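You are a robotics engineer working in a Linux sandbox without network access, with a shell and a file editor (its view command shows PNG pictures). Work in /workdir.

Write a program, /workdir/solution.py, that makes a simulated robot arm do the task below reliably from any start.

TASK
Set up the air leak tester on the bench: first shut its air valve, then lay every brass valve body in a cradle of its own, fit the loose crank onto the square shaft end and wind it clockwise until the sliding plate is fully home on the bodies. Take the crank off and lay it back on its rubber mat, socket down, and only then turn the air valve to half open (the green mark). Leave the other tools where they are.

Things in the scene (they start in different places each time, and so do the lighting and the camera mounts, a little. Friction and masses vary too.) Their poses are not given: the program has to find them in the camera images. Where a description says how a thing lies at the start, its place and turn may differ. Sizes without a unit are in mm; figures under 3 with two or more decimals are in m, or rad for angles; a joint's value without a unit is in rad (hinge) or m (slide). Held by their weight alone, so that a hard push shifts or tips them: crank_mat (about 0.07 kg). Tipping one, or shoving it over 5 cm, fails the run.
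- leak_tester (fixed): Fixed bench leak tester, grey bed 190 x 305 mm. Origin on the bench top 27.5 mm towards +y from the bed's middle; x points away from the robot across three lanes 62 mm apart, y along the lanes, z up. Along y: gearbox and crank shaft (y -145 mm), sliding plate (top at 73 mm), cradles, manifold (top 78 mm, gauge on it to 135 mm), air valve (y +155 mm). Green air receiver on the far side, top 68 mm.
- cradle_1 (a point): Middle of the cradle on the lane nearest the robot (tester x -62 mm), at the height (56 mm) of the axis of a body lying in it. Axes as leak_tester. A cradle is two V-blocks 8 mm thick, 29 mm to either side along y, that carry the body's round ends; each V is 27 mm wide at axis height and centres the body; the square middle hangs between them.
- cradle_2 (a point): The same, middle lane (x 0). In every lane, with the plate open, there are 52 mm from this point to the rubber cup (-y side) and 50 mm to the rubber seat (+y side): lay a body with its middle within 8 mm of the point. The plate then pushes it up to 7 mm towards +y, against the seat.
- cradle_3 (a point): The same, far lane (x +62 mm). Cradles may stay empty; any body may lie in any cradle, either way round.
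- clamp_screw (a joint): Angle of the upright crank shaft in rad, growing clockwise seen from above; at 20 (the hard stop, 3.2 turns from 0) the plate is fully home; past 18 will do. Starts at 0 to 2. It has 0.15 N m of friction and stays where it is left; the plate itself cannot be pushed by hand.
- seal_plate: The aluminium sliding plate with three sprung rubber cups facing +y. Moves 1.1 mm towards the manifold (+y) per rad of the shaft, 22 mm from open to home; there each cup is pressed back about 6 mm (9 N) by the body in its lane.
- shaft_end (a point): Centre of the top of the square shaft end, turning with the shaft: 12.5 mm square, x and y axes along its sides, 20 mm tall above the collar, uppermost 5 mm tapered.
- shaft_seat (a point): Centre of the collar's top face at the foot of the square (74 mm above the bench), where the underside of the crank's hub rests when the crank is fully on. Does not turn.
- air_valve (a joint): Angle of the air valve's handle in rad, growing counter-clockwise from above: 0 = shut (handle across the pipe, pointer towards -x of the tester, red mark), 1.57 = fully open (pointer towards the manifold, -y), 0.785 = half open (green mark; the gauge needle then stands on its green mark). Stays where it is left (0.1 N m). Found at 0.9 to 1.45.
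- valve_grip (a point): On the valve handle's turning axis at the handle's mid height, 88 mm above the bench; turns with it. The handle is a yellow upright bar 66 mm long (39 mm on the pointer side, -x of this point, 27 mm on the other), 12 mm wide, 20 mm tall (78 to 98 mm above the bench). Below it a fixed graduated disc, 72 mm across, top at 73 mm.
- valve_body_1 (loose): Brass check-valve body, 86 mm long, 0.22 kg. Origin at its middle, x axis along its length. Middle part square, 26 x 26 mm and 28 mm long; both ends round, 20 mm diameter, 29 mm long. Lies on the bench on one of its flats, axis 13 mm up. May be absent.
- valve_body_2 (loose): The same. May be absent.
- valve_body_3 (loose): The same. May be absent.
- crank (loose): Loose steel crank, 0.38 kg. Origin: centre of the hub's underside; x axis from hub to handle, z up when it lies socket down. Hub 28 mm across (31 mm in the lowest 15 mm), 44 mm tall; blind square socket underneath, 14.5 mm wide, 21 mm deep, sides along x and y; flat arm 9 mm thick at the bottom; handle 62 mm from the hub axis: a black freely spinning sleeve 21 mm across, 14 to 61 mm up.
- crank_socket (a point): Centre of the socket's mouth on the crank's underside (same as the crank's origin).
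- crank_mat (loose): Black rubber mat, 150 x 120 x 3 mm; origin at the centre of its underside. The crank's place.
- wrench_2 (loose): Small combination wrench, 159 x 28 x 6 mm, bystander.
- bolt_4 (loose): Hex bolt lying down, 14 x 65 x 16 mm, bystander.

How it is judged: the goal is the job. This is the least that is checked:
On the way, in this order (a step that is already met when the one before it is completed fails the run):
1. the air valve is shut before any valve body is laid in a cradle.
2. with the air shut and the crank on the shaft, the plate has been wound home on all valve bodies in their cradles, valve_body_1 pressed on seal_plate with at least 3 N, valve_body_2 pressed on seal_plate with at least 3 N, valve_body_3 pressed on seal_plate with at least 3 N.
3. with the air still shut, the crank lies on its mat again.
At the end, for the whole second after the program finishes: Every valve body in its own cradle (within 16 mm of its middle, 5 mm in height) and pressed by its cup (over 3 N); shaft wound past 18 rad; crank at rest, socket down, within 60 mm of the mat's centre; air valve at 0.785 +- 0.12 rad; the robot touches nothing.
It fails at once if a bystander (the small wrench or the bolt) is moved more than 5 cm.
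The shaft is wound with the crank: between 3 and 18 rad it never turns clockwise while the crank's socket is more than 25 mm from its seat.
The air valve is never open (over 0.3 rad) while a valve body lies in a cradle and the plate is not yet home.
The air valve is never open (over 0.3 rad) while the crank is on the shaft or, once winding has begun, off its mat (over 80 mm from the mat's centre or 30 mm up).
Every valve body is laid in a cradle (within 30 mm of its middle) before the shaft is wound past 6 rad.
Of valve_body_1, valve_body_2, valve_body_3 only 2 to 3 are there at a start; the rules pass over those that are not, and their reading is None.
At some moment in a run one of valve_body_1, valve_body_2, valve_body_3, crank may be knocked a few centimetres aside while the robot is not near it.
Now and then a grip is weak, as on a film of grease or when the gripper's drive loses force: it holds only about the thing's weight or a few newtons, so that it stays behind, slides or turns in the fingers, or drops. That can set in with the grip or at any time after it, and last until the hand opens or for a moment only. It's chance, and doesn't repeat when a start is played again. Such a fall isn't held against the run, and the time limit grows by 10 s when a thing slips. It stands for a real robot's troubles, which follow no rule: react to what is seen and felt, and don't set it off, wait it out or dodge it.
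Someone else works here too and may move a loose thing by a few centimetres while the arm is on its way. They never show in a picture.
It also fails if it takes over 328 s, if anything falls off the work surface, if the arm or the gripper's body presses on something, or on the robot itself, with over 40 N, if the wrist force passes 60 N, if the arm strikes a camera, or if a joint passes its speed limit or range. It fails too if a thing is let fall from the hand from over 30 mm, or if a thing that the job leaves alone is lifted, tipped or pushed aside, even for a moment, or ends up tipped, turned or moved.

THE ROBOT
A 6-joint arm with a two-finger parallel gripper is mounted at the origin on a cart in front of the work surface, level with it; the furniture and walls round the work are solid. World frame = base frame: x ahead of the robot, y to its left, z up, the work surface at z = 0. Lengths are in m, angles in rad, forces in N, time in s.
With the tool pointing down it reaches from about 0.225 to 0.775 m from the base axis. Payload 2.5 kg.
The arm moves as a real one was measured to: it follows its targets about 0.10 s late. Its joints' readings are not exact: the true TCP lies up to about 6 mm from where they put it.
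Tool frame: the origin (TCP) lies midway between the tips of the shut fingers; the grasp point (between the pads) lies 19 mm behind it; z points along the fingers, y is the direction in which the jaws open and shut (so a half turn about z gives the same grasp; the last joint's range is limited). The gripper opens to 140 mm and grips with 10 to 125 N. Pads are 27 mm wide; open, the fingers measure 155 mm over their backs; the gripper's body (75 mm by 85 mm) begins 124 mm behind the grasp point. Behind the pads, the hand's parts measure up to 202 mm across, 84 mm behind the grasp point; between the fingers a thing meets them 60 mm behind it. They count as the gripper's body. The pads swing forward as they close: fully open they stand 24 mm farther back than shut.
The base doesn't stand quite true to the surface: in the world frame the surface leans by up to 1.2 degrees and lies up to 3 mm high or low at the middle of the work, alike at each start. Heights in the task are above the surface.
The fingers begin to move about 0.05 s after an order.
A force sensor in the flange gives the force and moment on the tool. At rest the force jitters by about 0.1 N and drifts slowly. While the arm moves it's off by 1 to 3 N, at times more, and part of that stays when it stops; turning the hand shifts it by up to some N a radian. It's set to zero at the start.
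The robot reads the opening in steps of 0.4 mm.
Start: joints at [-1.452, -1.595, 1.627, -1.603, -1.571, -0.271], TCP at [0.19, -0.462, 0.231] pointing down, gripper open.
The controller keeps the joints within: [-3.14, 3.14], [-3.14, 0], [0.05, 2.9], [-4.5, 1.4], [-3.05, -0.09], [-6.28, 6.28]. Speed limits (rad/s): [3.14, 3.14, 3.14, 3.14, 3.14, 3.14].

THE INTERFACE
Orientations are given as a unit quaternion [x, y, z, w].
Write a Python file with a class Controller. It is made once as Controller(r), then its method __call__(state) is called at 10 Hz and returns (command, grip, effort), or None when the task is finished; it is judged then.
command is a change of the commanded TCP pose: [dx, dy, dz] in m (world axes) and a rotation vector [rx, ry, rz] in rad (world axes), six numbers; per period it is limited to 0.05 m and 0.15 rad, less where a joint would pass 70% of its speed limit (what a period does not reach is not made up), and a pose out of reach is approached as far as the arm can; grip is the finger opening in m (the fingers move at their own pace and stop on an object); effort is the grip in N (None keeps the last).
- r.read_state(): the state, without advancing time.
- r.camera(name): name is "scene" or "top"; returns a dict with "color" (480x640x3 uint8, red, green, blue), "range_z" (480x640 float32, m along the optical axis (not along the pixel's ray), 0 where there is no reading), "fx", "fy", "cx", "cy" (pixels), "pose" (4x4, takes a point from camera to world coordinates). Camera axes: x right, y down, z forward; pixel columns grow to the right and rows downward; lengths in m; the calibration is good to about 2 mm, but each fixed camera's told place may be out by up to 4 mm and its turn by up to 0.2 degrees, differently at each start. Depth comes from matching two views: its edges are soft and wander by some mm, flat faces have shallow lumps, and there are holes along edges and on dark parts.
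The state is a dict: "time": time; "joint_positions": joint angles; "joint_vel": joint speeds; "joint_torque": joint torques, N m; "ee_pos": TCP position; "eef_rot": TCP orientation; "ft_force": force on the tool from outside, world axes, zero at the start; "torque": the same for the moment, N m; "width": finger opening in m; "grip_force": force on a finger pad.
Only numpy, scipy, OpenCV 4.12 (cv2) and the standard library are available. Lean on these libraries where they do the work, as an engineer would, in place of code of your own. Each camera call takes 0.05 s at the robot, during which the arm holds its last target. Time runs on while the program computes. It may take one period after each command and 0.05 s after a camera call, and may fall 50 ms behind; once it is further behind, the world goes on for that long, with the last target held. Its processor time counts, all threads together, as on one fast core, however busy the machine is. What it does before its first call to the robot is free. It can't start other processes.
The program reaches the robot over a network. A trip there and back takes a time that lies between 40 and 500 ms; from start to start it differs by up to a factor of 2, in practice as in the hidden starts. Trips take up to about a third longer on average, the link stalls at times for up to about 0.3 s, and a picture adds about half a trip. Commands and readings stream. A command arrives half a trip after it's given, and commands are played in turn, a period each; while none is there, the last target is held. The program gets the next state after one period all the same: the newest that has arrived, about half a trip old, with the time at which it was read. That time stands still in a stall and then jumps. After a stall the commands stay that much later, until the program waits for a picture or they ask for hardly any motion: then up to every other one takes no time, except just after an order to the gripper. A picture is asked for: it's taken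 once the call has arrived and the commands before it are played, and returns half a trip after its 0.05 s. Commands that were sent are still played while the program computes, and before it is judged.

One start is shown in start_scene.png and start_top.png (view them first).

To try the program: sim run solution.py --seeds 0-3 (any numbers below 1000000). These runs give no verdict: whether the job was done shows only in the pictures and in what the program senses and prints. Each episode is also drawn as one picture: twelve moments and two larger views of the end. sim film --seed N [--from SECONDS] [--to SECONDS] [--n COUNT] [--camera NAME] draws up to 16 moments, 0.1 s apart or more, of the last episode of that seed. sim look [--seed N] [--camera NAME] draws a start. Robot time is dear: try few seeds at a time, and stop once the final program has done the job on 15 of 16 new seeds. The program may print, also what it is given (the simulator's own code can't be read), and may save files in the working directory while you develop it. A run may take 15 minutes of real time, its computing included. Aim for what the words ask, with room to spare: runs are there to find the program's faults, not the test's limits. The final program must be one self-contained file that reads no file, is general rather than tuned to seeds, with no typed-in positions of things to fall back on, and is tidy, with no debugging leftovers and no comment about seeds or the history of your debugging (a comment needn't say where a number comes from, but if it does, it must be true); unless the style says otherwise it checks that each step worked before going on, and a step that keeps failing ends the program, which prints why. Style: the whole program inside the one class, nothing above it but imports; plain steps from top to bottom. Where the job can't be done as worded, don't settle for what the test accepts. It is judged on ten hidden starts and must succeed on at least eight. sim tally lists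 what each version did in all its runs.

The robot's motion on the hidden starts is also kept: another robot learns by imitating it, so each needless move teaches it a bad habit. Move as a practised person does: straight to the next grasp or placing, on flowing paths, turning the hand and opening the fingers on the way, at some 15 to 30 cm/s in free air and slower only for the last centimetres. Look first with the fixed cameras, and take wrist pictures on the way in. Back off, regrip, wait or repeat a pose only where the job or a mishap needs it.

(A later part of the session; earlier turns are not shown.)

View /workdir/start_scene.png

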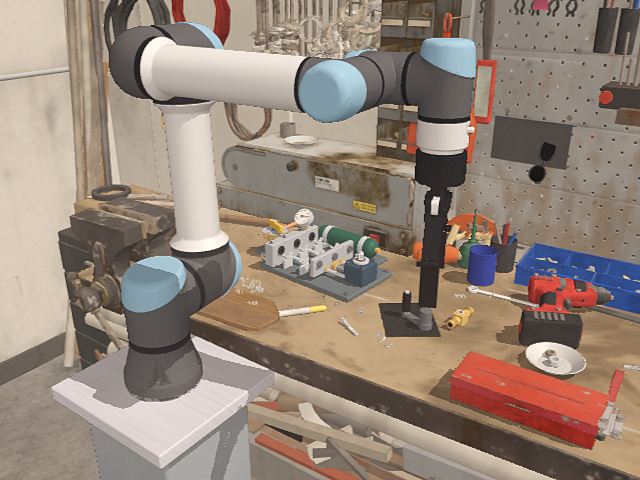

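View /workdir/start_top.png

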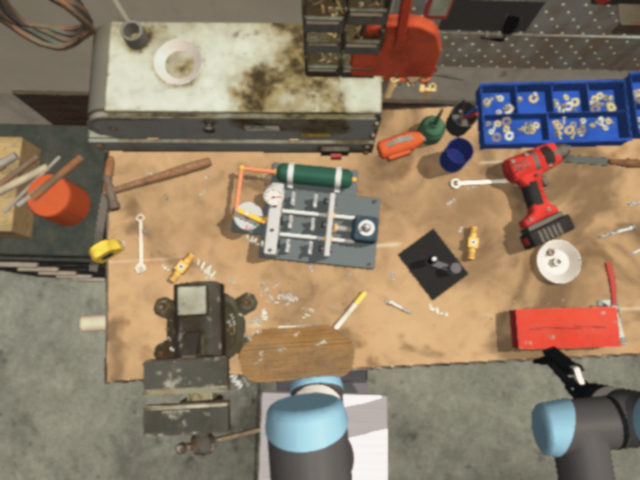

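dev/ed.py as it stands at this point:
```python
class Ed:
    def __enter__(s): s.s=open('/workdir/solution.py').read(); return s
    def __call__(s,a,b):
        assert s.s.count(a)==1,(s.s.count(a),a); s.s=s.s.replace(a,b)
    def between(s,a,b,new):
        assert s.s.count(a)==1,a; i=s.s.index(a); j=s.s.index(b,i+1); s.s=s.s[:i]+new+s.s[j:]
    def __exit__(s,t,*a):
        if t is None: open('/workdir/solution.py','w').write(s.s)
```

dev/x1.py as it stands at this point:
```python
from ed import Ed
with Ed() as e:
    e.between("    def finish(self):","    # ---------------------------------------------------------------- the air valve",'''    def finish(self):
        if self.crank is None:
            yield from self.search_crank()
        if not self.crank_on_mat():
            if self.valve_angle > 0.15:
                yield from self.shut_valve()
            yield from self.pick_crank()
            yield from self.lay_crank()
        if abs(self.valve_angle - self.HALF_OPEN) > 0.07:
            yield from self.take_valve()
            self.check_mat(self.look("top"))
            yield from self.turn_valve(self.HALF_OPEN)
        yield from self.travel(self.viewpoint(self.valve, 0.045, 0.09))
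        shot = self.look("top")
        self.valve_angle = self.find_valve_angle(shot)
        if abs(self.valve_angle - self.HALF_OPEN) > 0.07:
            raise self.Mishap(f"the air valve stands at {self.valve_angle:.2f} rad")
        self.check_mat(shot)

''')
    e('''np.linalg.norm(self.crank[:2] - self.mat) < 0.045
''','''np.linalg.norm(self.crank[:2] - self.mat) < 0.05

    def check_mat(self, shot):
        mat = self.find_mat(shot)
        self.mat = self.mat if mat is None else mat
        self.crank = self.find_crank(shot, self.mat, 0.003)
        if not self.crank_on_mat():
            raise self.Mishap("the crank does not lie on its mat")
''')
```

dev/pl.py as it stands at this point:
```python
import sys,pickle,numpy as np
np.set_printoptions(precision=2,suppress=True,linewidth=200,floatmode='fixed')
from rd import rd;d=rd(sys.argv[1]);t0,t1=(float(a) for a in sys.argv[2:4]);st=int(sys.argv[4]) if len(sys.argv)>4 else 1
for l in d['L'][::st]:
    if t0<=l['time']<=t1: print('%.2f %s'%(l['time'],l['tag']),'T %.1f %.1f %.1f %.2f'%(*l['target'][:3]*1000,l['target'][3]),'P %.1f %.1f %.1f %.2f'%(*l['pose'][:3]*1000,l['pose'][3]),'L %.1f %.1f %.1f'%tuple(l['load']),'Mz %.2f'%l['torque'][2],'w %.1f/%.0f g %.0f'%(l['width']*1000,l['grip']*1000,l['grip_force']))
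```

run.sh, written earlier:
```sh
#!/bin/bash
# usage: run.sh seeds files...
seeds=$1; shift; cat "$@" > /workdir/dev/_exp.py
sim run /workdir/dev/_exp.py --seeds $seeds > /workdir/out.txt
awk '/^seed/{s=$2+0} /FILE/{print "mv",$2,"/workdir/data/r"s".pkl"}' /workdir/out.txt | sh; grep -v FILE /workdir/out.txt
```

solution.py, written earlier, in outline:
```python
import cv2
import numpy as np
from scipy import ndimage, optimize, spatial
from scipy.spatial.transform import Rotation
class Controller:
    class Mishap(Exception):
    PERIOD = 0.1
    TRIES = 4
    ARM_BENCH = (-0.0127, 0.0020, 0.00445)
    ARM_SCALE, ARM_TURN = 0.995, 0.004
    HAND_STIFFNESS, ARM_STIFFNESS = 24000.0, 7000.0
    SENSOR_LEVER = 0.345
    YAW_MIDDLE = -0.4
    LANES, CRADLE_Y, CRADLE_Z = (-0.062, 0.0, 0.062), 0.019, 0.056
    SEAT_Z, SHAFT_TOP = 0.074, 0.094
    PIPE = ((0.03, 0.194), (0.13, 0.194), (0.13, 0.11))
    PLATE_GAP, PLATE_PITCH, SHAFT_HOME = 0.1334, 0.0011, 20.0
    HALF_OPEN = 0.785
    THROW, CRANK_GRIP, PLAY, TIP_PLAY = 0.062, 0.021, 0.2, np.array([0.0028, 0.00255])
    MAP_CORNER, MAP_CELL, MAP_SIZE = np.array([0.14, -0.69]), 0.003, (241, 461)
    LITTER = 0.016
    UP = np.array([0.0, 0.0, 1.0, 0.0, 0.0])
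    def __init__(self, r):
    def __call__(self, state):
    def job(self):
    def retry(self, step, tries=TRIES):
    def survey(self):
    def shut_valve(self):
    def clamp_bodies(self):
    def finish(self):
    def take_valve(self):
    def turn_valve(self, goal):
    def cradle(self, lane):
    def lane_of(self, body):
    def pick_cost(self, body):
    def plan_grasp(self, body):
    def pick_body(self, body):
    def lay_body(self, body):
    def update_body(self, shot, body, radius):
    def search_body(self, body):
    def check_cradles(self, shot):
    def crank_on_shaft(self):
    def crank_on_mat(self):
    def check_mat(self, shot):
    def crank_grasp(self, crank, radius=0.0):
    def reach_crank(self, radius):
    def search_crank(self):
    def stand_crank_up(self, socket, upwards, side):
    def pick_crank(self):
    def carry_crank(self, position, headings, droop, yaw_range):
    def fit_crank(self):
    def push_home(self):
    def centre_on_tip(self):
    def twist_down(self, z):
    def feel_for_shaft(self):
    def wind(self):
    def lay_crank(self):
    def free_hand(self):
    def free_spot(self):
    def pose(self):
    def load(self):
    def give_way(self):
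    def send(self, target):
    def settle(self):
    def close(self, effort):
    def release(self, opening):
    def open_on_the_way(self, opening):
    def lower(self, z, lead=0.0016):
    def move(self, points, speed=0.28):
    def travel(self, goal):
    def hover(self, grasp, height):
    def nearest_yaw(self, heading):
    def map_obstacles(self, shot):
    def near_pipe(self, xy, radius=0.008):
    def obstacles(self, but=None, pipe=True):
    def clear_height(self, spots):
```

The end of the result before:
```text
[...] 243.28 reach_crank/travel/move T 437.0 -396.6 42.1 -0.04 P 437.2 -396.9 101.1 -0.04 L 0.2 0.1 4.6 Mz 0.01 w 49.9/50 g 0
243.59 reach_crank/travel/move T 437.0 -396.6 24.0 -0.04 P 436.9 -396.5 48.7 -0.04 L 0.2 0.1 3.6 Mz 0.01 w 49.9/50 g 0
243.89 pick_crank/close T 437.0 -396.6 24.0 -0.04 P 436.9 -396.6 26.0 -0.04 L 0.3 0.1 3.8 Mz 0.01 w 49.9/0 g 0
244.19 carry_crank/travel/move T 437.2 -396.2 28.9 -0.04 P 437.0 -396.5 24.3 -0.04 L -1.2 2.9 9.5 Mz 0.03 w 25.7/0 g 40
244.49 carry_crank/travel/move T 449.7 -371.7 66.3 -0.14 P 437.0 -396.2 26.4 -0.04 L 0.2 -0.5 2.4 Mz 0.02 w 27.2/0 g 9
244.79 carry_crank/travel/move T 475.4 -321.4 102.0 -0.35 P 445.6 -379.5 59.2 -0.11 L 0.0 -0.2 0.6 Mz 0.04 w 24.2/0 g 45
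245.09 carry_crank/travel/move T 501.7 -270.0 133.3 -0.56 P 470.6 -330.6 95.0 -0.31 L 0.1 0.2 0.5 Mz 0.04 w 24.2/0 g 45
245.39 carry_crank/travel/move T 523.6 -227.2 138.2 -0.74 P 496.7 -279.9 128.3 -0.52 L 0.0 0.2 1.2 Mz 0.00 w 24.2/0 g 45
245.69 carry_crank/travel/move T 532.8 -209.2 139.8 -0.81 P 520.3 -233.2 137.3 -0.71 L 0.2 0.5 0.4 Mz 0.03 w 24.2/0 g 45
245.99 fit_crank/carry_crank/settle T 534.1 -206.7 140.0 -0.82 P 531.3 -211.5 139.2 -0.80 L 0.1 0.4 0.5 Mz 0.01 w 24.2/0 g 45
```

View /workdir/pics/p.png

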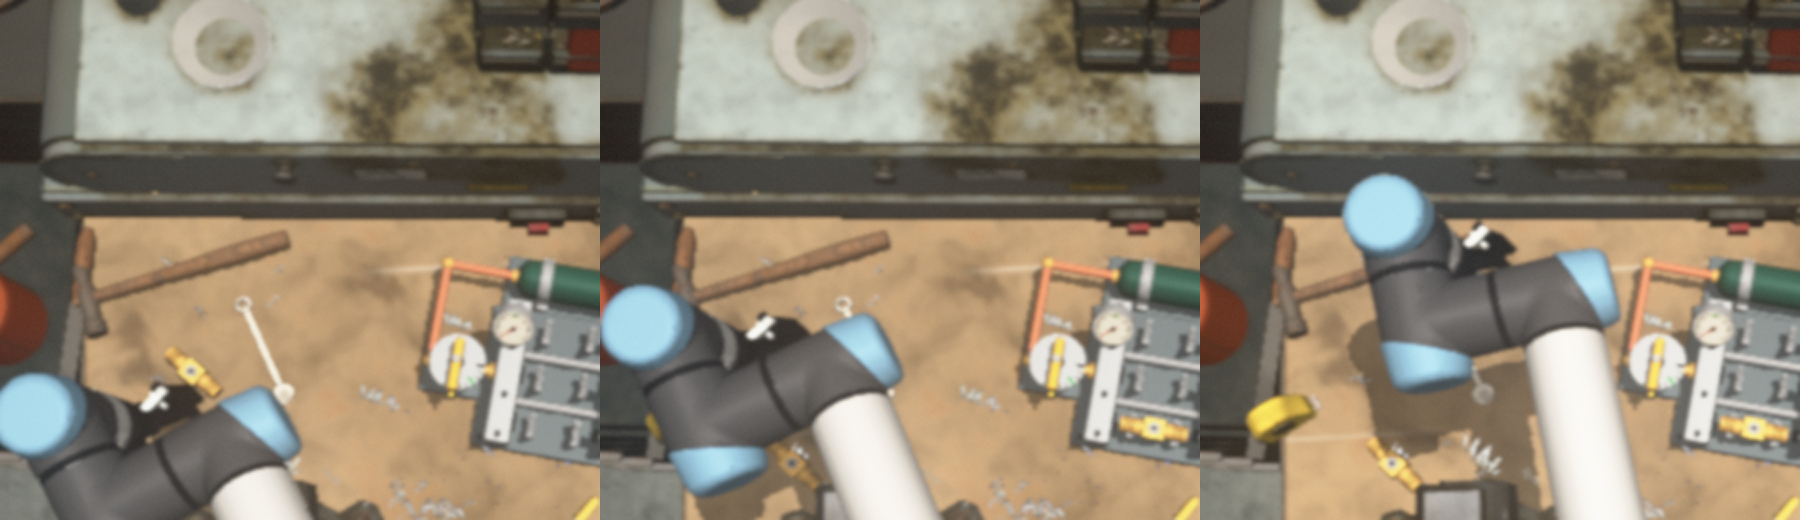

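```bash
cd /workdir/dev && cat > x1.py <<'EOF'
from ed import Ed
with Ed() as e:
    e('''        behind = np.arctan2(*(position[:2] - self.eye["scene"][:2])[::-1])
        turns = self.wrap(headings[abs(self.wrap(headings - behind)) > 0.75] - self.crank[3])
''','''        turns = self.wrap(headings[abs(self.off_sight(position, headings)) > 1.1] - self.crank[3])
''')
    e('''    def carry_crank(self''','''    def off_sight(self, position, heading):
        """The angle from the scene camera's line of sight. Near zero, the hand hides the crank's handle."""
        return self.wrap(heading - np.arctan2(*(position[:2] - self.eye["scene"][:2])[::-1]))

    def carry_crank(self''')
    e('''        for turn in (0, 0.78, 0.39, -0.39):
''','''        for turn in np.sign(self.off_sight(self.shaft, self.crank[3])) * np.array([0, 0.78, 0.39, 1.17]):
''')
    e('''self.crank[3] + self.target[3] - yaw
        shot''','''self.crank[3] + self.target[3] - yaw
        self.read_shaft_angle()
        shot''')
    e('''    def push_home(self):''','''    def read_shaft_angle(self):
        """The fitted crank tells the shaft's angle but for quarter turns. In doubt, take the one nearer the stop."""
        most = self.shaft_angle + 1.0
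        self.shaft_angle = most - (most - self.yaw + self.crank[3]) % (np.pi / 2)

    def push_home(self):''')
    e('''        start, yaw = self.crank[3], self.target[3]

        # The crank's heading tells the shaft's angle but for quarter turns: expect the stop at the first that may be it.
        most = self.shaft_angle + 1.0
        self.shaft_angle = most - (most - self.yaw + start) % (np.pi / 2)
        first''','''        start, yaw = self.crank[3], self.target[3]

        # Slow down where the stop is expected; if it is not there, it is a quarter turn further on.
        self.read_shaft_angle()
        first''')
    e('''            pace = min(pace + 0.05, 0.24, max(''','''            pace = min(pace + 0.05, 0.24 if total == first else 0.12, max(''')
    e('''            yield from self.send([*(centre + radius * self.unit(start - wound)), self.target[2],
                                  yaw + swivel * np.clip(wound / max(first - 1, 1), 0, 1), 0])
''','''            # The hand turns on the free sleeve so as to end astride the arm, ready to slide to the hub.
            turn = swivel * min(wound / max(first - 1, 1), 1) - max(wound - first - 0.3, 0)
            yield from self.send([*(centre + radius * self.unit(start - wound)), self.target[2], yaw + turn, 0])
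''')
    e("        self.crank[2], self.effort = 0.003, 15\n","        self.crank[2] = 0.003\n")
    e('''                self.effort = 12
                yield from self.lower(resting, lead=0.006)''','''                yield from self.lower(resting, lead=0.0025)''')
    e("self.viewpoint(body[:2], 0.036, yaw","self.viewpoint(body[:2], 0.043, yaw")
EOF
python3 x1.py; cat e5.py; cat rd.py; cat t11.py | head -40
```

```text

class Controller(Controller):
    def job(s):
        s.survey(); s.bodies=[]
        yield from s.retry(s.shut_valve)
        g=s.crank_grasp(s.crank,.035); side=s.unit(s.crank[3]+np.pi/2)
        if side@(s.mat-s.crank[:2]+[0,.03])<0: side=-side
        s.open_on_the_way(0.0)
        a=np.r_[s.crank[:2]+.062*s.unit(s.crank[3])*.0-side*.035,.036,g[3],0]
        yield from s.travel(a); yield from s.move([a+[*(side*.06),0,0,0]],speed=.25)
        s.crank=None; yield from s.free_hand()
        yield from s.retry(s.search_crank,2)
        print('stood',s.crank,s.mat)
        s.inject=True
        yield from s.retry(s.clamp_bodies,4)
    def push_home(s):
        yield from s.move([s.target+[.004,-.003,0,0,0]])
        yield from super().push_home()
    def send(s,t):
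        import inspect
        if getattr(s,'inject',0) and 'wind' in s.tag and s.state['grip_force']>5:
            s.n=getattr(s,'n',0)+1
            if s.n==30: s.grip=.06
        yield from super().send(t)
    def match_heights(s,*a):
        r=super().match_heights(*a); print('   match',a[4].__name__,a[2],r[0].round(2),r[1]); return r
import pickle
def rd(k):
    d={'L':[],'pics':[]};f=open('/workdir/data/r%s.pkl'%k,'rb')
    while True:
        try:a,b=pickle.load(f)
        except Exception:return d
        d[a].append(b)
from t10 import *
for k in range(20):
    t=time.process_time();c=mk(k);t=time.process_time()-t;T=c.look('top');print(k,len(c.bodies),'%.2f'%c.shaft_angle,'t %.2f'%t,[round(c.match_heights(T,c.mat,b,.1,f)[0],2) for b,f in((.003,c.standing_crank),(0,c.lying_crank))])
for k in(0,2):
    c=mk(k);p=[p for p in rd('tip%d'%k)['pics'] if 'search_crank' in p[0]][1];T=shot_of(c,p)
    print([c.match_heights(T,c.mat,0,.25,c.lying_crank,s) for s in(1,-1)],c.match_heights(T,c.mat,0,.25,c.standing_crank))
```

```bash
cd /workdir/dev && cat > x1.py <<'EOF'
from ed import Ed
with Ed() as e:
    e('''        swivel = self.wrap(start - total - yaw, np.pi)
''','''        swivel, ramp = self.wrap(start - total - yaw, np.pi), max(first - 1, 1)
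        top_pace = 0.12 / max(abs(swivel) / ramp, 0.5)
''')
    e('''                total += np.pi / 2
''','''                total, top_pace = total + np.pi / 2, 0.12
''')
    e("0.24 if total == first else 0.12","top_pace")
    e("min(wound / max(first - 1, 1), 1)","min(wound / ramp, 1)")
EOF
python3 x1.py; cat > e6.py <<'EOF'

class Controller(Controller):
    def close(s,effort):
        if effort==40 and not getattr(s,'once',0):
            s.once=1; effort=10
        yield from super().close(effort)
EOF
cd ..; dev/run.sh 21 solution.py dev/log.py dev/e6.py
```

```text
seed 21: ran (83.6 s, 0.47 s of it while the program computed)
  peaks (forces smoothed over 0.04 s; joint_speed as a share of its limit): {'wrist_N': 23.7, 'joint_speed': 0.31}; upsets: ['valve_body_2 knocked at 40.4 s']
  printed:
      valve 1.41
      9.6 top sees False [0.566 0.442 0.013] [0. 0. 0.]
      10.6 top sees True [0.566 0.441 0.013] [-0. -1.  0.]
    13.6 s: the thing in the fingers was lost
      14.6 scene sees False [0.566 0.438 0.013] [0. 0. 0.]
      16.2 top sees True [0.567 0.441 0.013] [1. 4. 0.]
      17.3 top sees True [0.444 0.432 0.013] [-0. -0.  0.]
      22.7 held [ 0. -1. -0.  0.  2.] 0.98
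      26.4 top sees True [0.567 0.441 0.013] [ 0. -0.  0.]
    29.1 s: the thing in the fingers was lost
      30.1 scene sees False [0.566 0.438 0.013] [0. 0. 0.]
      31.7 top sees True [0.567 0.441 0.013] [1. 3. 0.]
      32.8 top sees True [0.567 0.441 0.013] [0. 0. 0.]
      37.9 held [ 0. -2. -0.  0.  9.] 0.98
      41.0 handle [1, -1, 979]
      44.7 handle [1, -2, 1074]
      insert 12.8s [ 3.0e-01 -1.2e+00 -4.3e+01 -7.8e+02  0.0e+00] est 0.67
      57.5 handle [1, 0, 1090]
      wound from 1.45 to 20.31 [-0.1  0.6]
      73.5 handle [1, -4, 1035]
      valve 0.76
    Done: bodies clamped, crank on its mat, air half open.
seed 21 drawn, picture: /workdir/pics/film_59_21.png
1 run
```

```bash
cd /workdir; python3 dev/pl.py 21 10.5 15 1 | cut -c1-200; python3 dev/pl.py 21 27 30 1 | cut -c1-200; cd dev; python3 - <<'EOF'
from rd import rd
import cv2,numpy as np
d=rd('21');P=[p for p in d['pics'] if p[0]!='b']
cv2.imwrite('/workdir/pics/p.png',np.hstack([cv2.resize(P[i][2]['color'][40:300,60:360],None,fx=2,fy=2,interpolation=cv2.INTER_CUBIC) for i in (2,3,5)])[...,::-1])
for p in P[2:9]:print(p[0],p[1],p[4].round(3))
EOF
cat t10.py
```

View /workdir/pics/p.png

```text
10.52 search_body/travel/move T 586.5 212.7 90.0 -2.25 P 592.3 233.8 90.0 -2.25 L -0.1 -0.2 -0.4 Mz -0.03 w 100.2/100 g 0
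10.62 pick_body/travel/move T 586.1 217.5 89.1 -2.25 P 589.9 224.9 90.0 -2.25 L -0.1 -0.3 0.1 Mz -0.03 w 100.2/100 g 0
11.02 pick_body/travel/move T 585.1 228.8 87.0 -2.25 P 586.5 212.7 90.0 -2.25 L 0.0 -0.0 -0.1 Mz -0.05 w 100.2/100 g 0
11.11 pick_body/travel/move T 583.5 246.9 83.7 -2.25 P 586.4 212.8 90.0 -2.25 L -0.0 -0.2 0.3 Mz -0.05 w 100.2/100 g 0
11.21 pick_body/travel/move T 581.3 271.7 79.2 -2.25 P 586.3 215.5 89.5 -2.25 L 0.1 -0.4 -0.0 Mz -0.05 w 100.2/100 g 0
11.31 pick_body/travel/move T 578.9 298.8 74.2 -2.25 P 585.6 223.6 88.0 -2.25 L -0.1 0.3 -0.8 Mz -0.06 w 100.2/100 g 0
11.40 pick_body/travel/move T 576.5 326.0 69.2 -2.25 P 584.7 234.8 86.0 -2.25 L 0.1 -0.3 0.1 Mz -0.07 w 100.2/100 g 0
11.51 pick_body/travel/move T 574.1 353.2 64.2 -2.24 P 583.0 256.3 82.1 -2.25 L 0.0 -0.2 -0.6 Mz -0.06 w 100.2/100 g 0
11.61 pick_body/travel/move T 571.8 380.3 59.2 -2.24 P 580.8 281.6 77.5 -2.25 L 0.1 -0.1 -0.0 Mz -0.06 w 100.2/100 g 0
11.70 pick_body/travel/move T 569.4 406.8 54.3 -2.24 P 578.6 306.3 72.9 -2.25 L -0.0 0.0 -0.7 Mz -0.08 w 100.2/100 g 0
11.81 pick_body/travel/move T 567.6 427.1 48.7 -2.24 P 576.0 335.7 67.5 -2.25 L 0.0 0.0 1.0 Mz -0.09 w 100.2/100 g 0
11.91 pick_body/travel/move T 566.7 438.1 38.1 -2.24 P 573.6 362.9 62.5 -2.24 L 0.0 0.0 -0.8 Mz -0.07 w 100.2/100 g 0
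12.00 pick_body/travel/move T 566.4 440.7 26.7 -2.24 P 571.4 387.5 58.0 -2.24 L 0.0 -0.0 0.6 Mz -0.08 w 100.2/100 g 0
12.11 pick_body/travel/move T 566.4 441.3 18.1 -2.24 P 569.0 413.6 52.3 -2.24 L -0.0 0.3 1.0 Mz -0.08 w 100.2/100 g 0
12.20 pick_body/travel/move T 566.4 441.4 11.6 -2.24 P 567.6 429.4 45.4 -2.24 L -0.1 0.3 0.1 Mz -0.05 w 100.2/100 g 0
12.29 pick_body/travel/move T 566.4 441.5 8.0 -2.24 P 566.7 437.7 35.8 -2.24 L -0.0 0.4 0.7 Mz -0.07 w 100.2/100 g 0
12.41 pick_body/close/close T 566.4 441.5 8.0 -2.24 P 566.3 440.8 23.7 -2.24 L 0.0 0.1 0.1 Mz -0.06 w 100.2/0 g 0
12.51 pick_body/close/close T 566.4 441.5 8.0 -2.24 P 566.3 441.3 15.8 -2.24 L 0.1 0.1 0.4 Mz -0.07 w 100.2/0 g 0
12.61 pick_body/close/close T 566.4 441.5 8.0 -2.24 P 566.3 441.4 10.5 -2.24 L 0.1 0.0 0.0 Mz -0.06 w 100.2/0 g 0
12.71 pick_body/close/close T 566.4 441.5 8.0 -2.24 P 566.2 441.4 8.1 -2.24 L 0.1 0.0 -0.3 Mz -0.05 w 83.9/0 g 0
12.81 pick_body/close/close T 566.4 441.5 8.0 -2.24 P 566.4 441.4 8.0 -2.24 L 0.1 -0.0 0.4 Mz -0.05 w 59.0/0 g 0
12.90 pick_body/close/close T 566.4 441.5 8.0 -2.24 P 566.4 441.5 8.0 -2.24 L 0.1 0.0 0.2 Mz -0.05 w 35.9/0 g 0
13.00 pick_body/close/close T 566.4 441.5 8.0 -2.24 P 566.5 441.5 8.1 -2.24 L 0.2 -0.0 0.5 Mz -0.05 w 24.9/0 g 20
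13.11 lay_body/travel/move T 566.4 441.4 13.5 -2.24 P 566.5 441.5 8.1 -2.24 L -0.0 -0.0 1.5 Mz -0.06 w 24.9/0 g 20
13.21 lay_body/travel/move T 566.3 440.7 25.6 -2.24 P 566.5 441.5 8.1 -2.24 L -0.0 -0.0 1.2 Mz -0.07 w 24.9/0 g 20
13.31 lay_body/travel/move T 565.3 433.8 42.6 -2.23 P 566.4 441.5 8.1 -2.24 L 0.2 0.2 0.5 Mz -0.07 w 25.3/0 g 11
13.40 lay_body/travel/move T 562.0 411.3 52.0 -2.21 P 566.2 441.3 9.8 -2.24 L 0.1 -0.1 -1.3 Mz -0.06 w 25.3/0 g 11
13.50 lay_body/travel/move T 558.2 385.3 57.4 -2.18 P 566.1 440.9 17.1 -2.24 L -0.2 0.1 -2.5 Mz -0.05 w 25.3/0 g 9
13.61 free_hand/release T 558.2 385.3 57.4 -2.18 P 565.6 437.6 31.8 -2.23 L -0.0 0.3 -0.7 Mz -0.04 w 11.0/36 g 0
13.71 free_hand/release T 558.2 385.3 57.4 -2.18 P 564.1 424.6 45.5 -2.22 L 0.1 0.4 0.6 Mz -0.04 w 0.0/36 g 0
13.81 free_hand/move T 558.2 385.3 61.2 -2.18 P 560.9 401.7 53.8 -2.20 L -0.1 -0.2 -0.2 Mz -0.05 w 0.0/36 g 0
13.90 free_hand/move T 558.2 385.3 71.3 -2.18 P 559.0 387.8 57.2 -2.18 L -0.2 -0.8 0.1 Mz -0.05 w 14.0/36 g 0
14.01 free_hand/move T 558.2 385.3 86.9 -2.18 P 558.5 385.4 57.6 -2.18 L -0.0 -0.1 -0.1 Mz -0.04 w 35.5/36 g 0
14.09 free_hand/move T 558.2 385.3 100.7 -2.18 P 558.2 385.3 58.6 -2.18 L -0.1 -0.0 -0.4 Mz -0.05 w 35.9/36 g 0
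14.20 free_hand/move T 558.2 385.3 111.0 -2.18 P 558.1 385.2 64.4 -2.18 L -0.0 -0.0 -0.8 Mz -0.06 w 35.9/36 g 0
14.31 free_hand/move T 558.2 385.3 118.7 -2.18 P 558.1 385.3 77.1 -2.18 L -0.0 -0.0 -0.4 Mz -0.08 w 35.9/36 g 0
14.41 free_hand/move T 558.2 385.3 124.6 -2.18 P 558.3 385.4 91.7 -2.18 L -0.1 -0.0 -0.9 Mz -0.05 w 35.9/36 g 0
14.51 free_hand/move T 558.2 385.3 127.4 -2.18 P 558.4 385.4 104.2 -2.18 L -0.1 -0.0 0.2 Mz -0.05 w 35.9/36 g 0
14.61 search_body/travel/move T 554.3 386.9 126.6 -2.18 P 558.4 385.4 113.7 -2.18 L -0.1 -0.0 -0.8 Mz -0.07 w 35.9/36 g 0
27.01 pick_body/travel/move T 494.0 446.2 72.7 -2.25 P 445.7 449.5 89.2 -2.25 L -0.3 0.1 2.3 Mz -0.05 w 100.2/100 g 0
27.10 pick_body/travel/move T 518.9 444.5 64.2 -2.25 P 451.8 449.1 87.1 -2.25 L -0.3 0.0 3.2 Mz -0.06 w 100.2/100 g 0
27.21 pick_body/travel/move T 541.7 443.0 56.1 -2.25 P 465.4 448.3 82.6 -2.25 L -0.4 0.1 2.7 Mz -0.05 w 100.2/100 g 0
27.31 pick_body/travel/move T 557.6 441.9 47.1 -2.25 P 484.2 447.1 76.3 -2.25 L -0.3 0.1 2.7 Mz -0.05 w 100.2/100 g 0
27.41 pick_body/travel/move T 564.4 441.5 35.2 -2.25 P 507.3 445.6 68.5 -2.25 L 0.0 0.1 1.5 Mz -0.06 w 100.2/100 g 0
27.51 pick_body/travel/move T 566.0 441.4 24.9 -2.25 P 530.7 443.9 60.1 -2.25 L 0.4 0.0 2.2 Mz -0.05 w 100.2/100 g 0
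27.61 pick_body/travel/move T 566.4 441.3 17.1 -2.25 P 549.6 442.5 51.4 -2.25 L 0.6 -0.0 1.5 Mz -0.06 w 100.2/100 g 0
27.71 pick_body/travel/move T 566.5 441.3 11.1 -2.25 P 560.4 441.7 41.5 -2.25 L 0.3 0.1 2.5 Mz -0.06 w 100.2/100 g 0
27.81 pick_body/travel/move T 566.6 441.3 8.0 -2.25 P 564.8 441.3 30.6 -2.25 L 0.2 0.1 2.5 Mz -0.07 w 100.2/100 g 0
27.91 pick_body/close/close T 566.6 441.3 8.0 -2.25 P 566.1 441.3 21.4 -2.25 L 0.1 0.1 2.1 Mz -0.06 w 100.2/0 g 0
28.02 pick_body/close/close T 566.6 441.3 8.0 -2.25 P 566.4 441.3 14.0 -2.25 L 0.1 0.1 2.7 Mz -0.06 w 100.2/0 g 0
28.10 pick_body/close/close T 566.6 441.3 8.0 -2.25 P 566.5 441.3 10.1 -2.25 L 0.0 0.1 2.4 Mz -0.07 w 100.2/0 g 0
28.21 pick_body/close/close T 566.6 441.3 8.0 -2.25 P 566.5 441.3 8.1 -2.25 L 0.0 0.1 1.8 Mz -0.07 w 81.6/0 g 0
28.31 pick_body/close/close T 566.6 441.3 8.0 -2.25 P 566.6 441.3 8.0 -2.25 L -0.0 0.1 2.6 Mz -0.07 w 56.7/0 g 0
28.41 pick_body/close/close T 566.6 441.3 8.0 -2.25 P 566.6 441.3 8.0 -2.25 L -0.0 0.1 2.5 Mz -0.06 w 31.8/0 g 0
28.51 pick_body/close/close T 566.6 441.3 8.0 -2.25 P 566.7 441.4 8.1 -2.25 L 0.0 0.0 4.1 Mz -0.08 w 24.9/0 g 20
28.61 lay_body/travel/move T 566.6 441.2 13.6 -2.25 P 566.7 441.3 8.1 -2.25 L 0.1 0.0 3.5 Mz -0.08 w 24.9/0 g 20
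28.71 lay_body/travel/move T 566.6 440.5 25.8 -2.25 P 566.7 441.4 8.1 -2.25 L 0.0 0.4 2.6 Mz -0.07 w 25.3/0 g 11
28.80 lay_body/travel/move T 566.5 433.7 43.2 -2.24 P 566.6 441.4 8.1 -2.25 L 0.2 0.3 2.8 Mz -0.09 w 25.7/0 g 8
28.90 lay_body/travel/move T 566.1 411.3 53.9 -2.21 P 566.4 441.1 10.2 -2.25 L -0.0 0.1 0.8 Mz -0.07 w 25.7/0 g 8
29.01 lay_body/travel/move T 565.7 385.3 61.0 -2.19 P 566.3 440.7 19.2 -2.25 L -0.3 0.5 -0.3 Mz -0.05 w 25.7/0 g 6
29.10 free_hand/release T 565.7 385.3 61.0 -2.19 P 566.3 437.5 32.2 -2.24 L 0.0 0.3 2.2 Mz -0.08 w 10.2/36 g 0
29.21 free_hand/release T 565.7 385.3 61.0 -2.19 P 566.4 422.9 47.6 -2.23 L -0.0 0.5 2.3 Mz -0.03 w 0.0/36 g 0
29.31 free_hand/move T 565.7 385.3 64.8 -2.19 P 566.2 399.7 56.9 -2.20 L -0.2 -0.7 3.3 Mz -0.03 w 0.0/36 g 0
29.41 free_hand/move T 565.7 385.3 74.9 -2.19 P 566.1 386.9 60.9 -2.19 L -0.1 -0.5 2.2 Mz -0.07 w 18.1/36 g 0
29.51 free_hand/move T 565.7 385.3 90.6 -2.19 P 565.8 385.4 61.2 -2.19 L -0.1 0.0 2.0 Mz -0.06 w 35.9/36 g 0
29.61 free_hand/move T 565.7 385.3 104.3 -2.19 P 565.6 385.2 62.9 -2.19 L -0.0 0.0 1.6 Mz -0.05 w 35.9/36 g 0
29.71 free_hand/move T 565.7 385.3 114.6 -2.19 P 565.5 385.2 69.5 -2.19 L -0.1 0.0 0.2 Mz -0.06 w 35.9/36 g 0
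29.81 free_hand/move T 565.7 385.3 122.4 -2.19 P 565.5 385.3 82.0 -2.19 L -0.1 0.1 1.9 Mz -0.06 w 35.9/36 g 0
29.91 free_hand/move T 565.7 385.3 128.2 -2.19 P 565.7 385.3 96.5 -2.19 L -0.1 0.1 2.1 Mz -0.04 w 35.9/36 g 0
pick_body/travel/move top [ 0.601  0.266  0.09  -2.252  0.   ]
search_body/travel/move top [ 0.586  0.213  0.09  -2.252  0.   ]
free_hand/move scene [ 0.558  0.385  0.127 -2.178  0.   ]
search_body/travel/move top [ 0.382  0.458  0.09  -2.178  0.   ]
pick_body/travel/move top [ 0.333  0.453  0.09  -2.304  0.   ]
lay_body/settle scene [ 0.497 -0.035  0.08  -1.721  0.   ]
pick_body/travel/move top [ 0.443  0.45   0.09  -2.252  0.   ]
from t5 import *
from rd import rd
def shot_of(c,p):
    x=dict(p[2]);x['pose']=np.linalg.inv(c.to_bench[p[1]])@x['pose'];c.r.d={p[1]:[x]};return c.look(p[1])
if __name__=='__main__':
  A=[]
  for k in(0,2):
    c=mk(k);p=[p for p in rd('tip%d'%k)['pics'] if 'search_crank' in p[0]][1];T=shot_of(c,p)
    w=c.window(c.mat,.12);h=c.height_map(T)[w];g=c.grid(c.cells[w][0,0],0,.12,.12,.0005)+.12
    A.append(np.hstack([cv2.resize(np.clip(c.sample(T,g,.02)*1.5,0,255).astype(np.uint8)[...,::-1],(486,486)),cv2.resize(cv2.applyColorMap(np.clip(h/.045*255,0,255).astype(np.uint8),cv2.COLORMAP_TURBO),(486,486),interpolation=0)]))
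  cv2.imwrite('pics/a.png',np.vstack(A))
```

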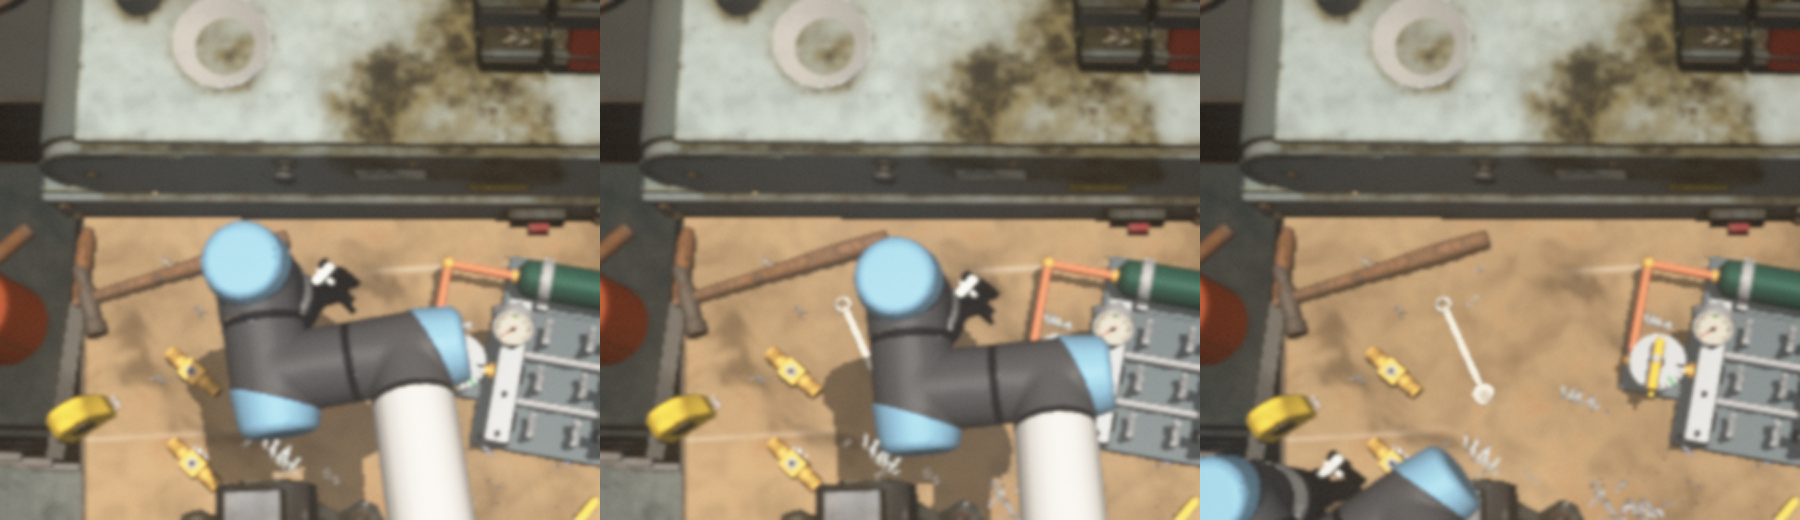

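```bash
cd /workdir; cat > dev/t20.py <<'EOF'
import sys,numpy as np,cv2,pickle
sys.path[:0]=['/workdir','/workdir/dev']
from solution import Controller
from rd import rd
class R:
    def camera(s,n): return s.d[n]
def load(k):
    d=rd(k);P=[p for p in d['pics'] if p[0]!='b'];r=R();c=Controller(r)
    r.d={p[1]:dict(p[2]) for p in P[:2]};c.state=P[0][3];c.survey();return c,P,d
def shot(c,p):
    x=dict(p[2]);x['pose']=np.linalg.inv(c.to_bench[p[1]])@x['pose'];c.r.d={p[1]:x};return c.look(p[1])
if __name__=='__main__':
    c,P,d=load('21');print(c.bodies,c.wood);A=[]
    for i in(2,3):
        s=shot(c,P[i]);w=np.s_[200:290,130:190]
        A.append(np.hstack([s['color'][w][...,::-1].astype(np.uint8),cv2.applyColorMap(np.clip(s['yellow'][w]/.3*255,0,255).astype(np.uint8),cv2.COLORMAP_TURBO),np.dstack([s['brass'][w]*255]*3).astype(np.uint8)]))
        for b in c.bodies: print(c.fit_body(s,b,least_shown=.6),c.find_bodies(s,b[:2],.07))
        print(s['color'][228:238:2,160:168:2].astype(int))
    cv2.imwrite('pics/a.png',cv2.resize(np.vstack(A),None,fx=6,fy=6,interpolation=0))
EOF
python3 dev/t20.py
```

View /workdir/pics/a.png

```text
[array([0.56647011, 0.44199225, 0.013     , 0.88919508, 0.        ]), array([0.44375184, 0.43198285, 0.013     , 0.83794455, 0.        ])] {'top': array([0.22826087, 0.15765765], dtype=float32), 'scene': array([0.19138756, 0.1238938 ], dtype=float32)}
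(None, 0) []
(array([0.44351566, 0.43174873, 0.013     , 0.82639773, 0.        ]), np.float64(0.9540229885057471)) [array([0.44333332, 0.43156924, 0.013     , 0.82042605, 0.        ])]
[[[157 123  74]
  [147 115  71]
  [126 100  65]
  [110  91  69]]

 [[165 128  77]
  [168 131  78]
  [142 111  68]
  [114  91  63]]

 [[150 117  73]
  [157 121  73]
  [150 117  72]
  [133 105  66]]

 [[122  98  69]
  [129 101  65]
  [144 113  70]
  [151 119  72]]

 [[116  97  74]
  [115  94  70]
  [124  98  64]
  [147 115  72]]]
(array([0.56649904, 0.44160282, 0.013     , 0.89899759, 0.        ]), np.float64(0.98828125)) [array([0.56643128, 0.44150682, 0.013     , 0.90271255, 0.        ])]
(array([0.44372827, 0.43200073, 0.013     , 0.83429758, 0.        ]), np.float64(0.969811320754717)) [array([0.4438326 , 0.43206611, 0.013     , 0.8324744 , 0.        ])]
[[[234 199 111]
  [237 195 109]
  [216 169 101]
  [182 148 106]]

 [[242 206 114]
  [248 220 121]
  [233 189 106]
  [191 148  90]]

 [[221 173  99]
  [236 195 109]
  [235 196 109]
  [224 176  99]]

 [[159 127  84]
  [189 146  85]
  [224 178 101]
  [235 195 109]]

 [[180 148 110]
  [159 129  90]
  [183 141  83]
  [227 181 101]]]
```

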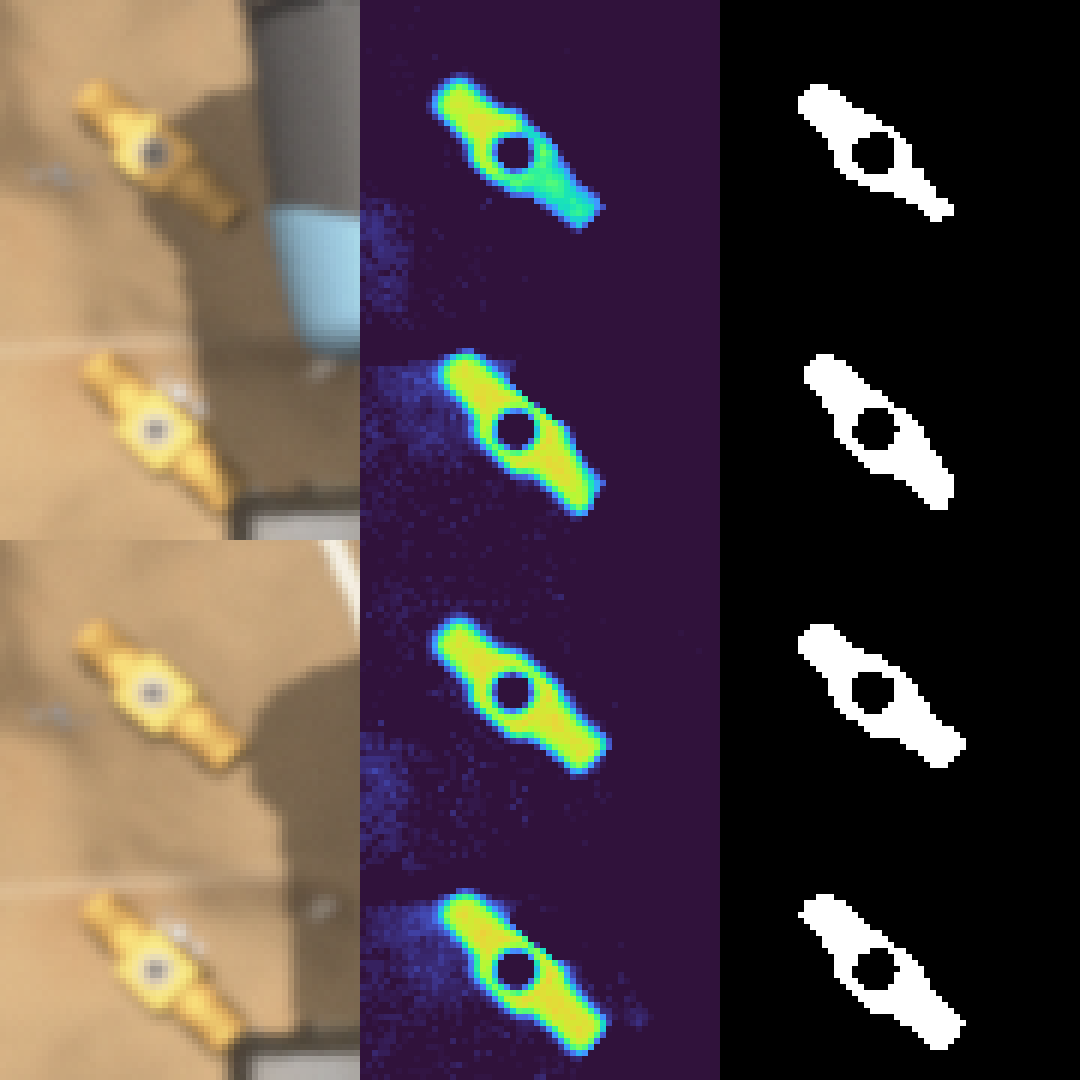

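```bash
cd /workdir; ls data | tr '\n' ' '; cat dev/t5.py | head -20; cat > dev/t21.py <<'EOF'
from t20 import *
import glob,re
for k in sorted(int(re.findall(r'r(\d+)\.pkl',f)[0]) for f in glob.glob('data/r*.pkl')):
    try:c,P,d=load(k)
    except Exception as e: print(k,e);continue
    out=[]
    for p in P[:2]:
        s=shot(c,p);pt=s['points'];m=(abs(pt[...,0]-.48)<.2)&(abs(pt[...,1])<.5)&(abs(pt[...,2])<.005)
        g=s['color'][...,1];G=np.median(g[m])
        out.append((p[1],int(G),[ (round(float(np.median(s['yellow'][q])),3),round(float(np.percentile(s['yellow'][q],95)),3)) if (q:=m&(g>a*G)&(g<b*G)).sum()>50 else None for a,b in((.45,.65),(.65,.8),(.8,.95),(.95,1.2))]))
    print(k,out)
EOF
python3 dev/t21.py
```

```text
r0.pkl r1.pkl r10.pkl r13.pkl r2.pkl r20.pkl r21.pkl r22.pkl r23.pkl r3.pkl r4.pkl r5.pkl r6.pkl r7.pkl r8.pkl r9.pkl rtip0.pkl rtip2.pkl s0.pkl s1.pkl s10.pkl s11.pkl s12.pkl s13.pkl s14.pkl s15.pkl s16.pkl s17.pkl s18.pkl s19.pkl s2.pkl s3.pkl s4.pkl s5.pkl s6.pkl s7.pkl s8.pkl s9.pkl from c import *
import sys,time;sys.path.insert(0,'/workdir')
from solution import Controller
class R:
    def __init__(s,k): s.d=load(k)
    def camera(s,n): return s.d[n][0]
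def mk(k):
    r=R(k);c=Controller(r);c.state=r.d['state'];c.survey();return c
if __name__=='__main__':
  np.set_printoptions(precision=3)
  for k in range(20):
    t=time.process_time();c=mk(k);t=time.process_time()-t
    S=c.look('scene');T=c.look('top')
    g=c.crank_grasp(c.crank)
    print(k,'t %.2f'%t,'handle',np.array(c.handle_offset(S,c.crank))*1000,'crank intr %.3f'%c.intrusion(c.obstacles(c.crank),g[:2],g[3],g[2],.05))
    for b in c.bodies:
        c.fit_body(T,b);q=c.quality;t=time.process_time();g,o,sl,ti=c.plan_grasp(b);t=time.process_time()-t;t2=time.process_time();f=c.find_bodies(S,b[:2],.03);t2=time.process_time()-t2
        print('   ',b[:4],np.array(q),'open',o,'off %.3f'%np.linalg.norm(g[:2]-b[:2]),'slide',sl,'tight %.3f t %.2f'%(ti,t),c.in_scene_view(b[:3]),[((x-b)*1000).round(1) for x in f],'%.2f'%t2,'' if c.in_scene_view(b[:3]) else c.viewpoint(b[:2],.045)[:3]-b[:3])
Traceback (most recent call last):
  File "/workdir/dev/t21.py", line 3, in <module>
    for k in sorted(int(re.findall(r'r(\d+)\.pkl',f)[0]) for f in glob.glob('data/r*.pkl')):
             ~~~~~~^^^^^^^^^^^^^^^^^^^^^^^^^^^^^^^^^^^^^^^^^^^^^^^^^^^^^^^^^^^^^^^^^^^^^^^^
  File "/workdir/dev/t21.py", line 3, in <genexpr>
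    for k in sorted(int(re.findall(r'r(\d+)\.pkl',f)[0]) for f in glob.glob('data/r*.pkl')):
                        ~~~~~~~~~~~~~~~~~~~~~~~~~~~~^^^
IndexError: list index out of range
```

```bash
cd /workdir; sed -i "s#data/r\*.pkl#data/r[0-9]*.pkl#" dev/t21.py; python3 dev/t21.py
```

```text
0 [('top', 158, [(-0.052, 0.029), (-0.01, 0.007), (-0.001, 0.009), (0.001, 0.01)]), ('scene', 177, [(-0.115, 0.008), (0.002, 0.102), (0.009, 0.024), (-0.001, 0.013)])]
1 [('top', 154, [(-0.039, -0.011), (-0.009, 0.006), (-0.001, 0.008), (0.001, 0.01)]), ('scene', 175, [(-0.039, 0.034), (0.006, 0.148), (0.011, 0.026), (-0.002, 0.014)])]
2 [('top', 166, [(-0.031, 0.001), (-0.008, 0.007), (-0.001, 0.008), (0.001, 0.01)]), ('scene', 171, [(-0.01, 0.03), (0.009, 0.181), (0.011, 0.025), (-0.001, 0.014)])]
3 [('top', 153, [(-0.052, -0.011), (-0.008, 0.007), (-0.0, 0.008), (0.001, 0.01)]), ('scene', 168, [(-0.022, 0.166), (0.006, 0.202), (0.012, 0.027), (-0.001, 0.016)])]
4 [('top', 177, [(-0.046, 0.065), (-0.007, 0.01), (0.001, 0.009), (0.001, 0.01)]), ('scene', 165, [(-0.023, 0.079), (0.007, 0.192), (0.011, 0.024), (-0.001, 0.012)])]
5 [('top', 172, [(-0.032, -0.014), (-0.01, 0.003), (-0.0, 0.009), (0.001, 0.01)]), ('scene', 171, [(-0.002, 0.175), (0.009, 0.076), (0.012, 0.031), (-0.002, 0.014)])]
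6 [('top', 152, [(-0.05, 0.005), (-0.012, 0.009), (-0.001, 0.009), (0.001, 0.011)]), ('scene', 177, [(-0.084, 0.032), (0.008, 0.04), (0.012, 0.029), (-0.0, 0.013)])]
7 [('top', 149, [(-0.035, -0.014), (-0.006, 0.009), (0.001, 0.011), (0.001, 0.01)]), ('scene', 174, [(-0.001, 0.186), (0.016, 0.186), (0.013, 0.029), (-0.001, 0.015)])]
8 [('top', 175, [(-0.035, 0.034), (-0.007, 0.007), (-0.001, 0.007), (0.001, 0.01)]), ('scene', 164, [(-0.093, 0.025), (0.006, 0.159), (0.009, 0.023), (-0.001, 0.013)])]
9 [('top', 168, [(-0.035, 0.023), (-0.009, 0.005), (0.001, 0.01), (0.0, 0.009)]), ('scene', 183, [(0.016, 0.099), (0.018, 0.201), (0.016, 0.03), (-0.002, 0.014)])]
10 [('top', 161, [(-0.048, -0.017), (-0.01, 0.002), (0.0, 0.009), (0.001, 0.01)]), ('scene', 152, [(-0.124, -0.0), (-0.005, 0.018), (0.009, 0.023), (-0.0, 0.014)])]
13 list index out of range
20 [('top', 134, [(-0.031, -0.013), (-0.023, -0.004), (-0.001, 0.009), (0.004, 0.013)]), ('scene', 139, [(-0.014, 0.01), (-0.011, 0.013), (0.008, 0.028), (0.004, 0.02)])]
21 [('top', 161, [(-0.032, -0.009), (-0.008, 0.005), (0.001, 0.011), (0.001, 0.01)]), ('scene', 177, [(0.005, 0.048), (0.006, 0.054), (0.015, 0.03), (-0.002, 0.015)])]
22 [('top', 179, [(-0.034, -0.01), (-0.006, 0.009), (0.001, 0.01), (0.0, 0.01)]), ('scene', 174, [(-0.086, 0.032), (0.01, 0.177), (0.011, 0.026), (-0.001, 0.013)])]
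23 [('top', 131, [(-0.042, 0.02), (-0.017, 0.002), (-0.002, 0.01), (0.002, 0.011)]), ('scene', 167, [(-0.117, 0.009), (0.002, 0.026), (0.007, 0.024), (0.0, 0.017)])]
```

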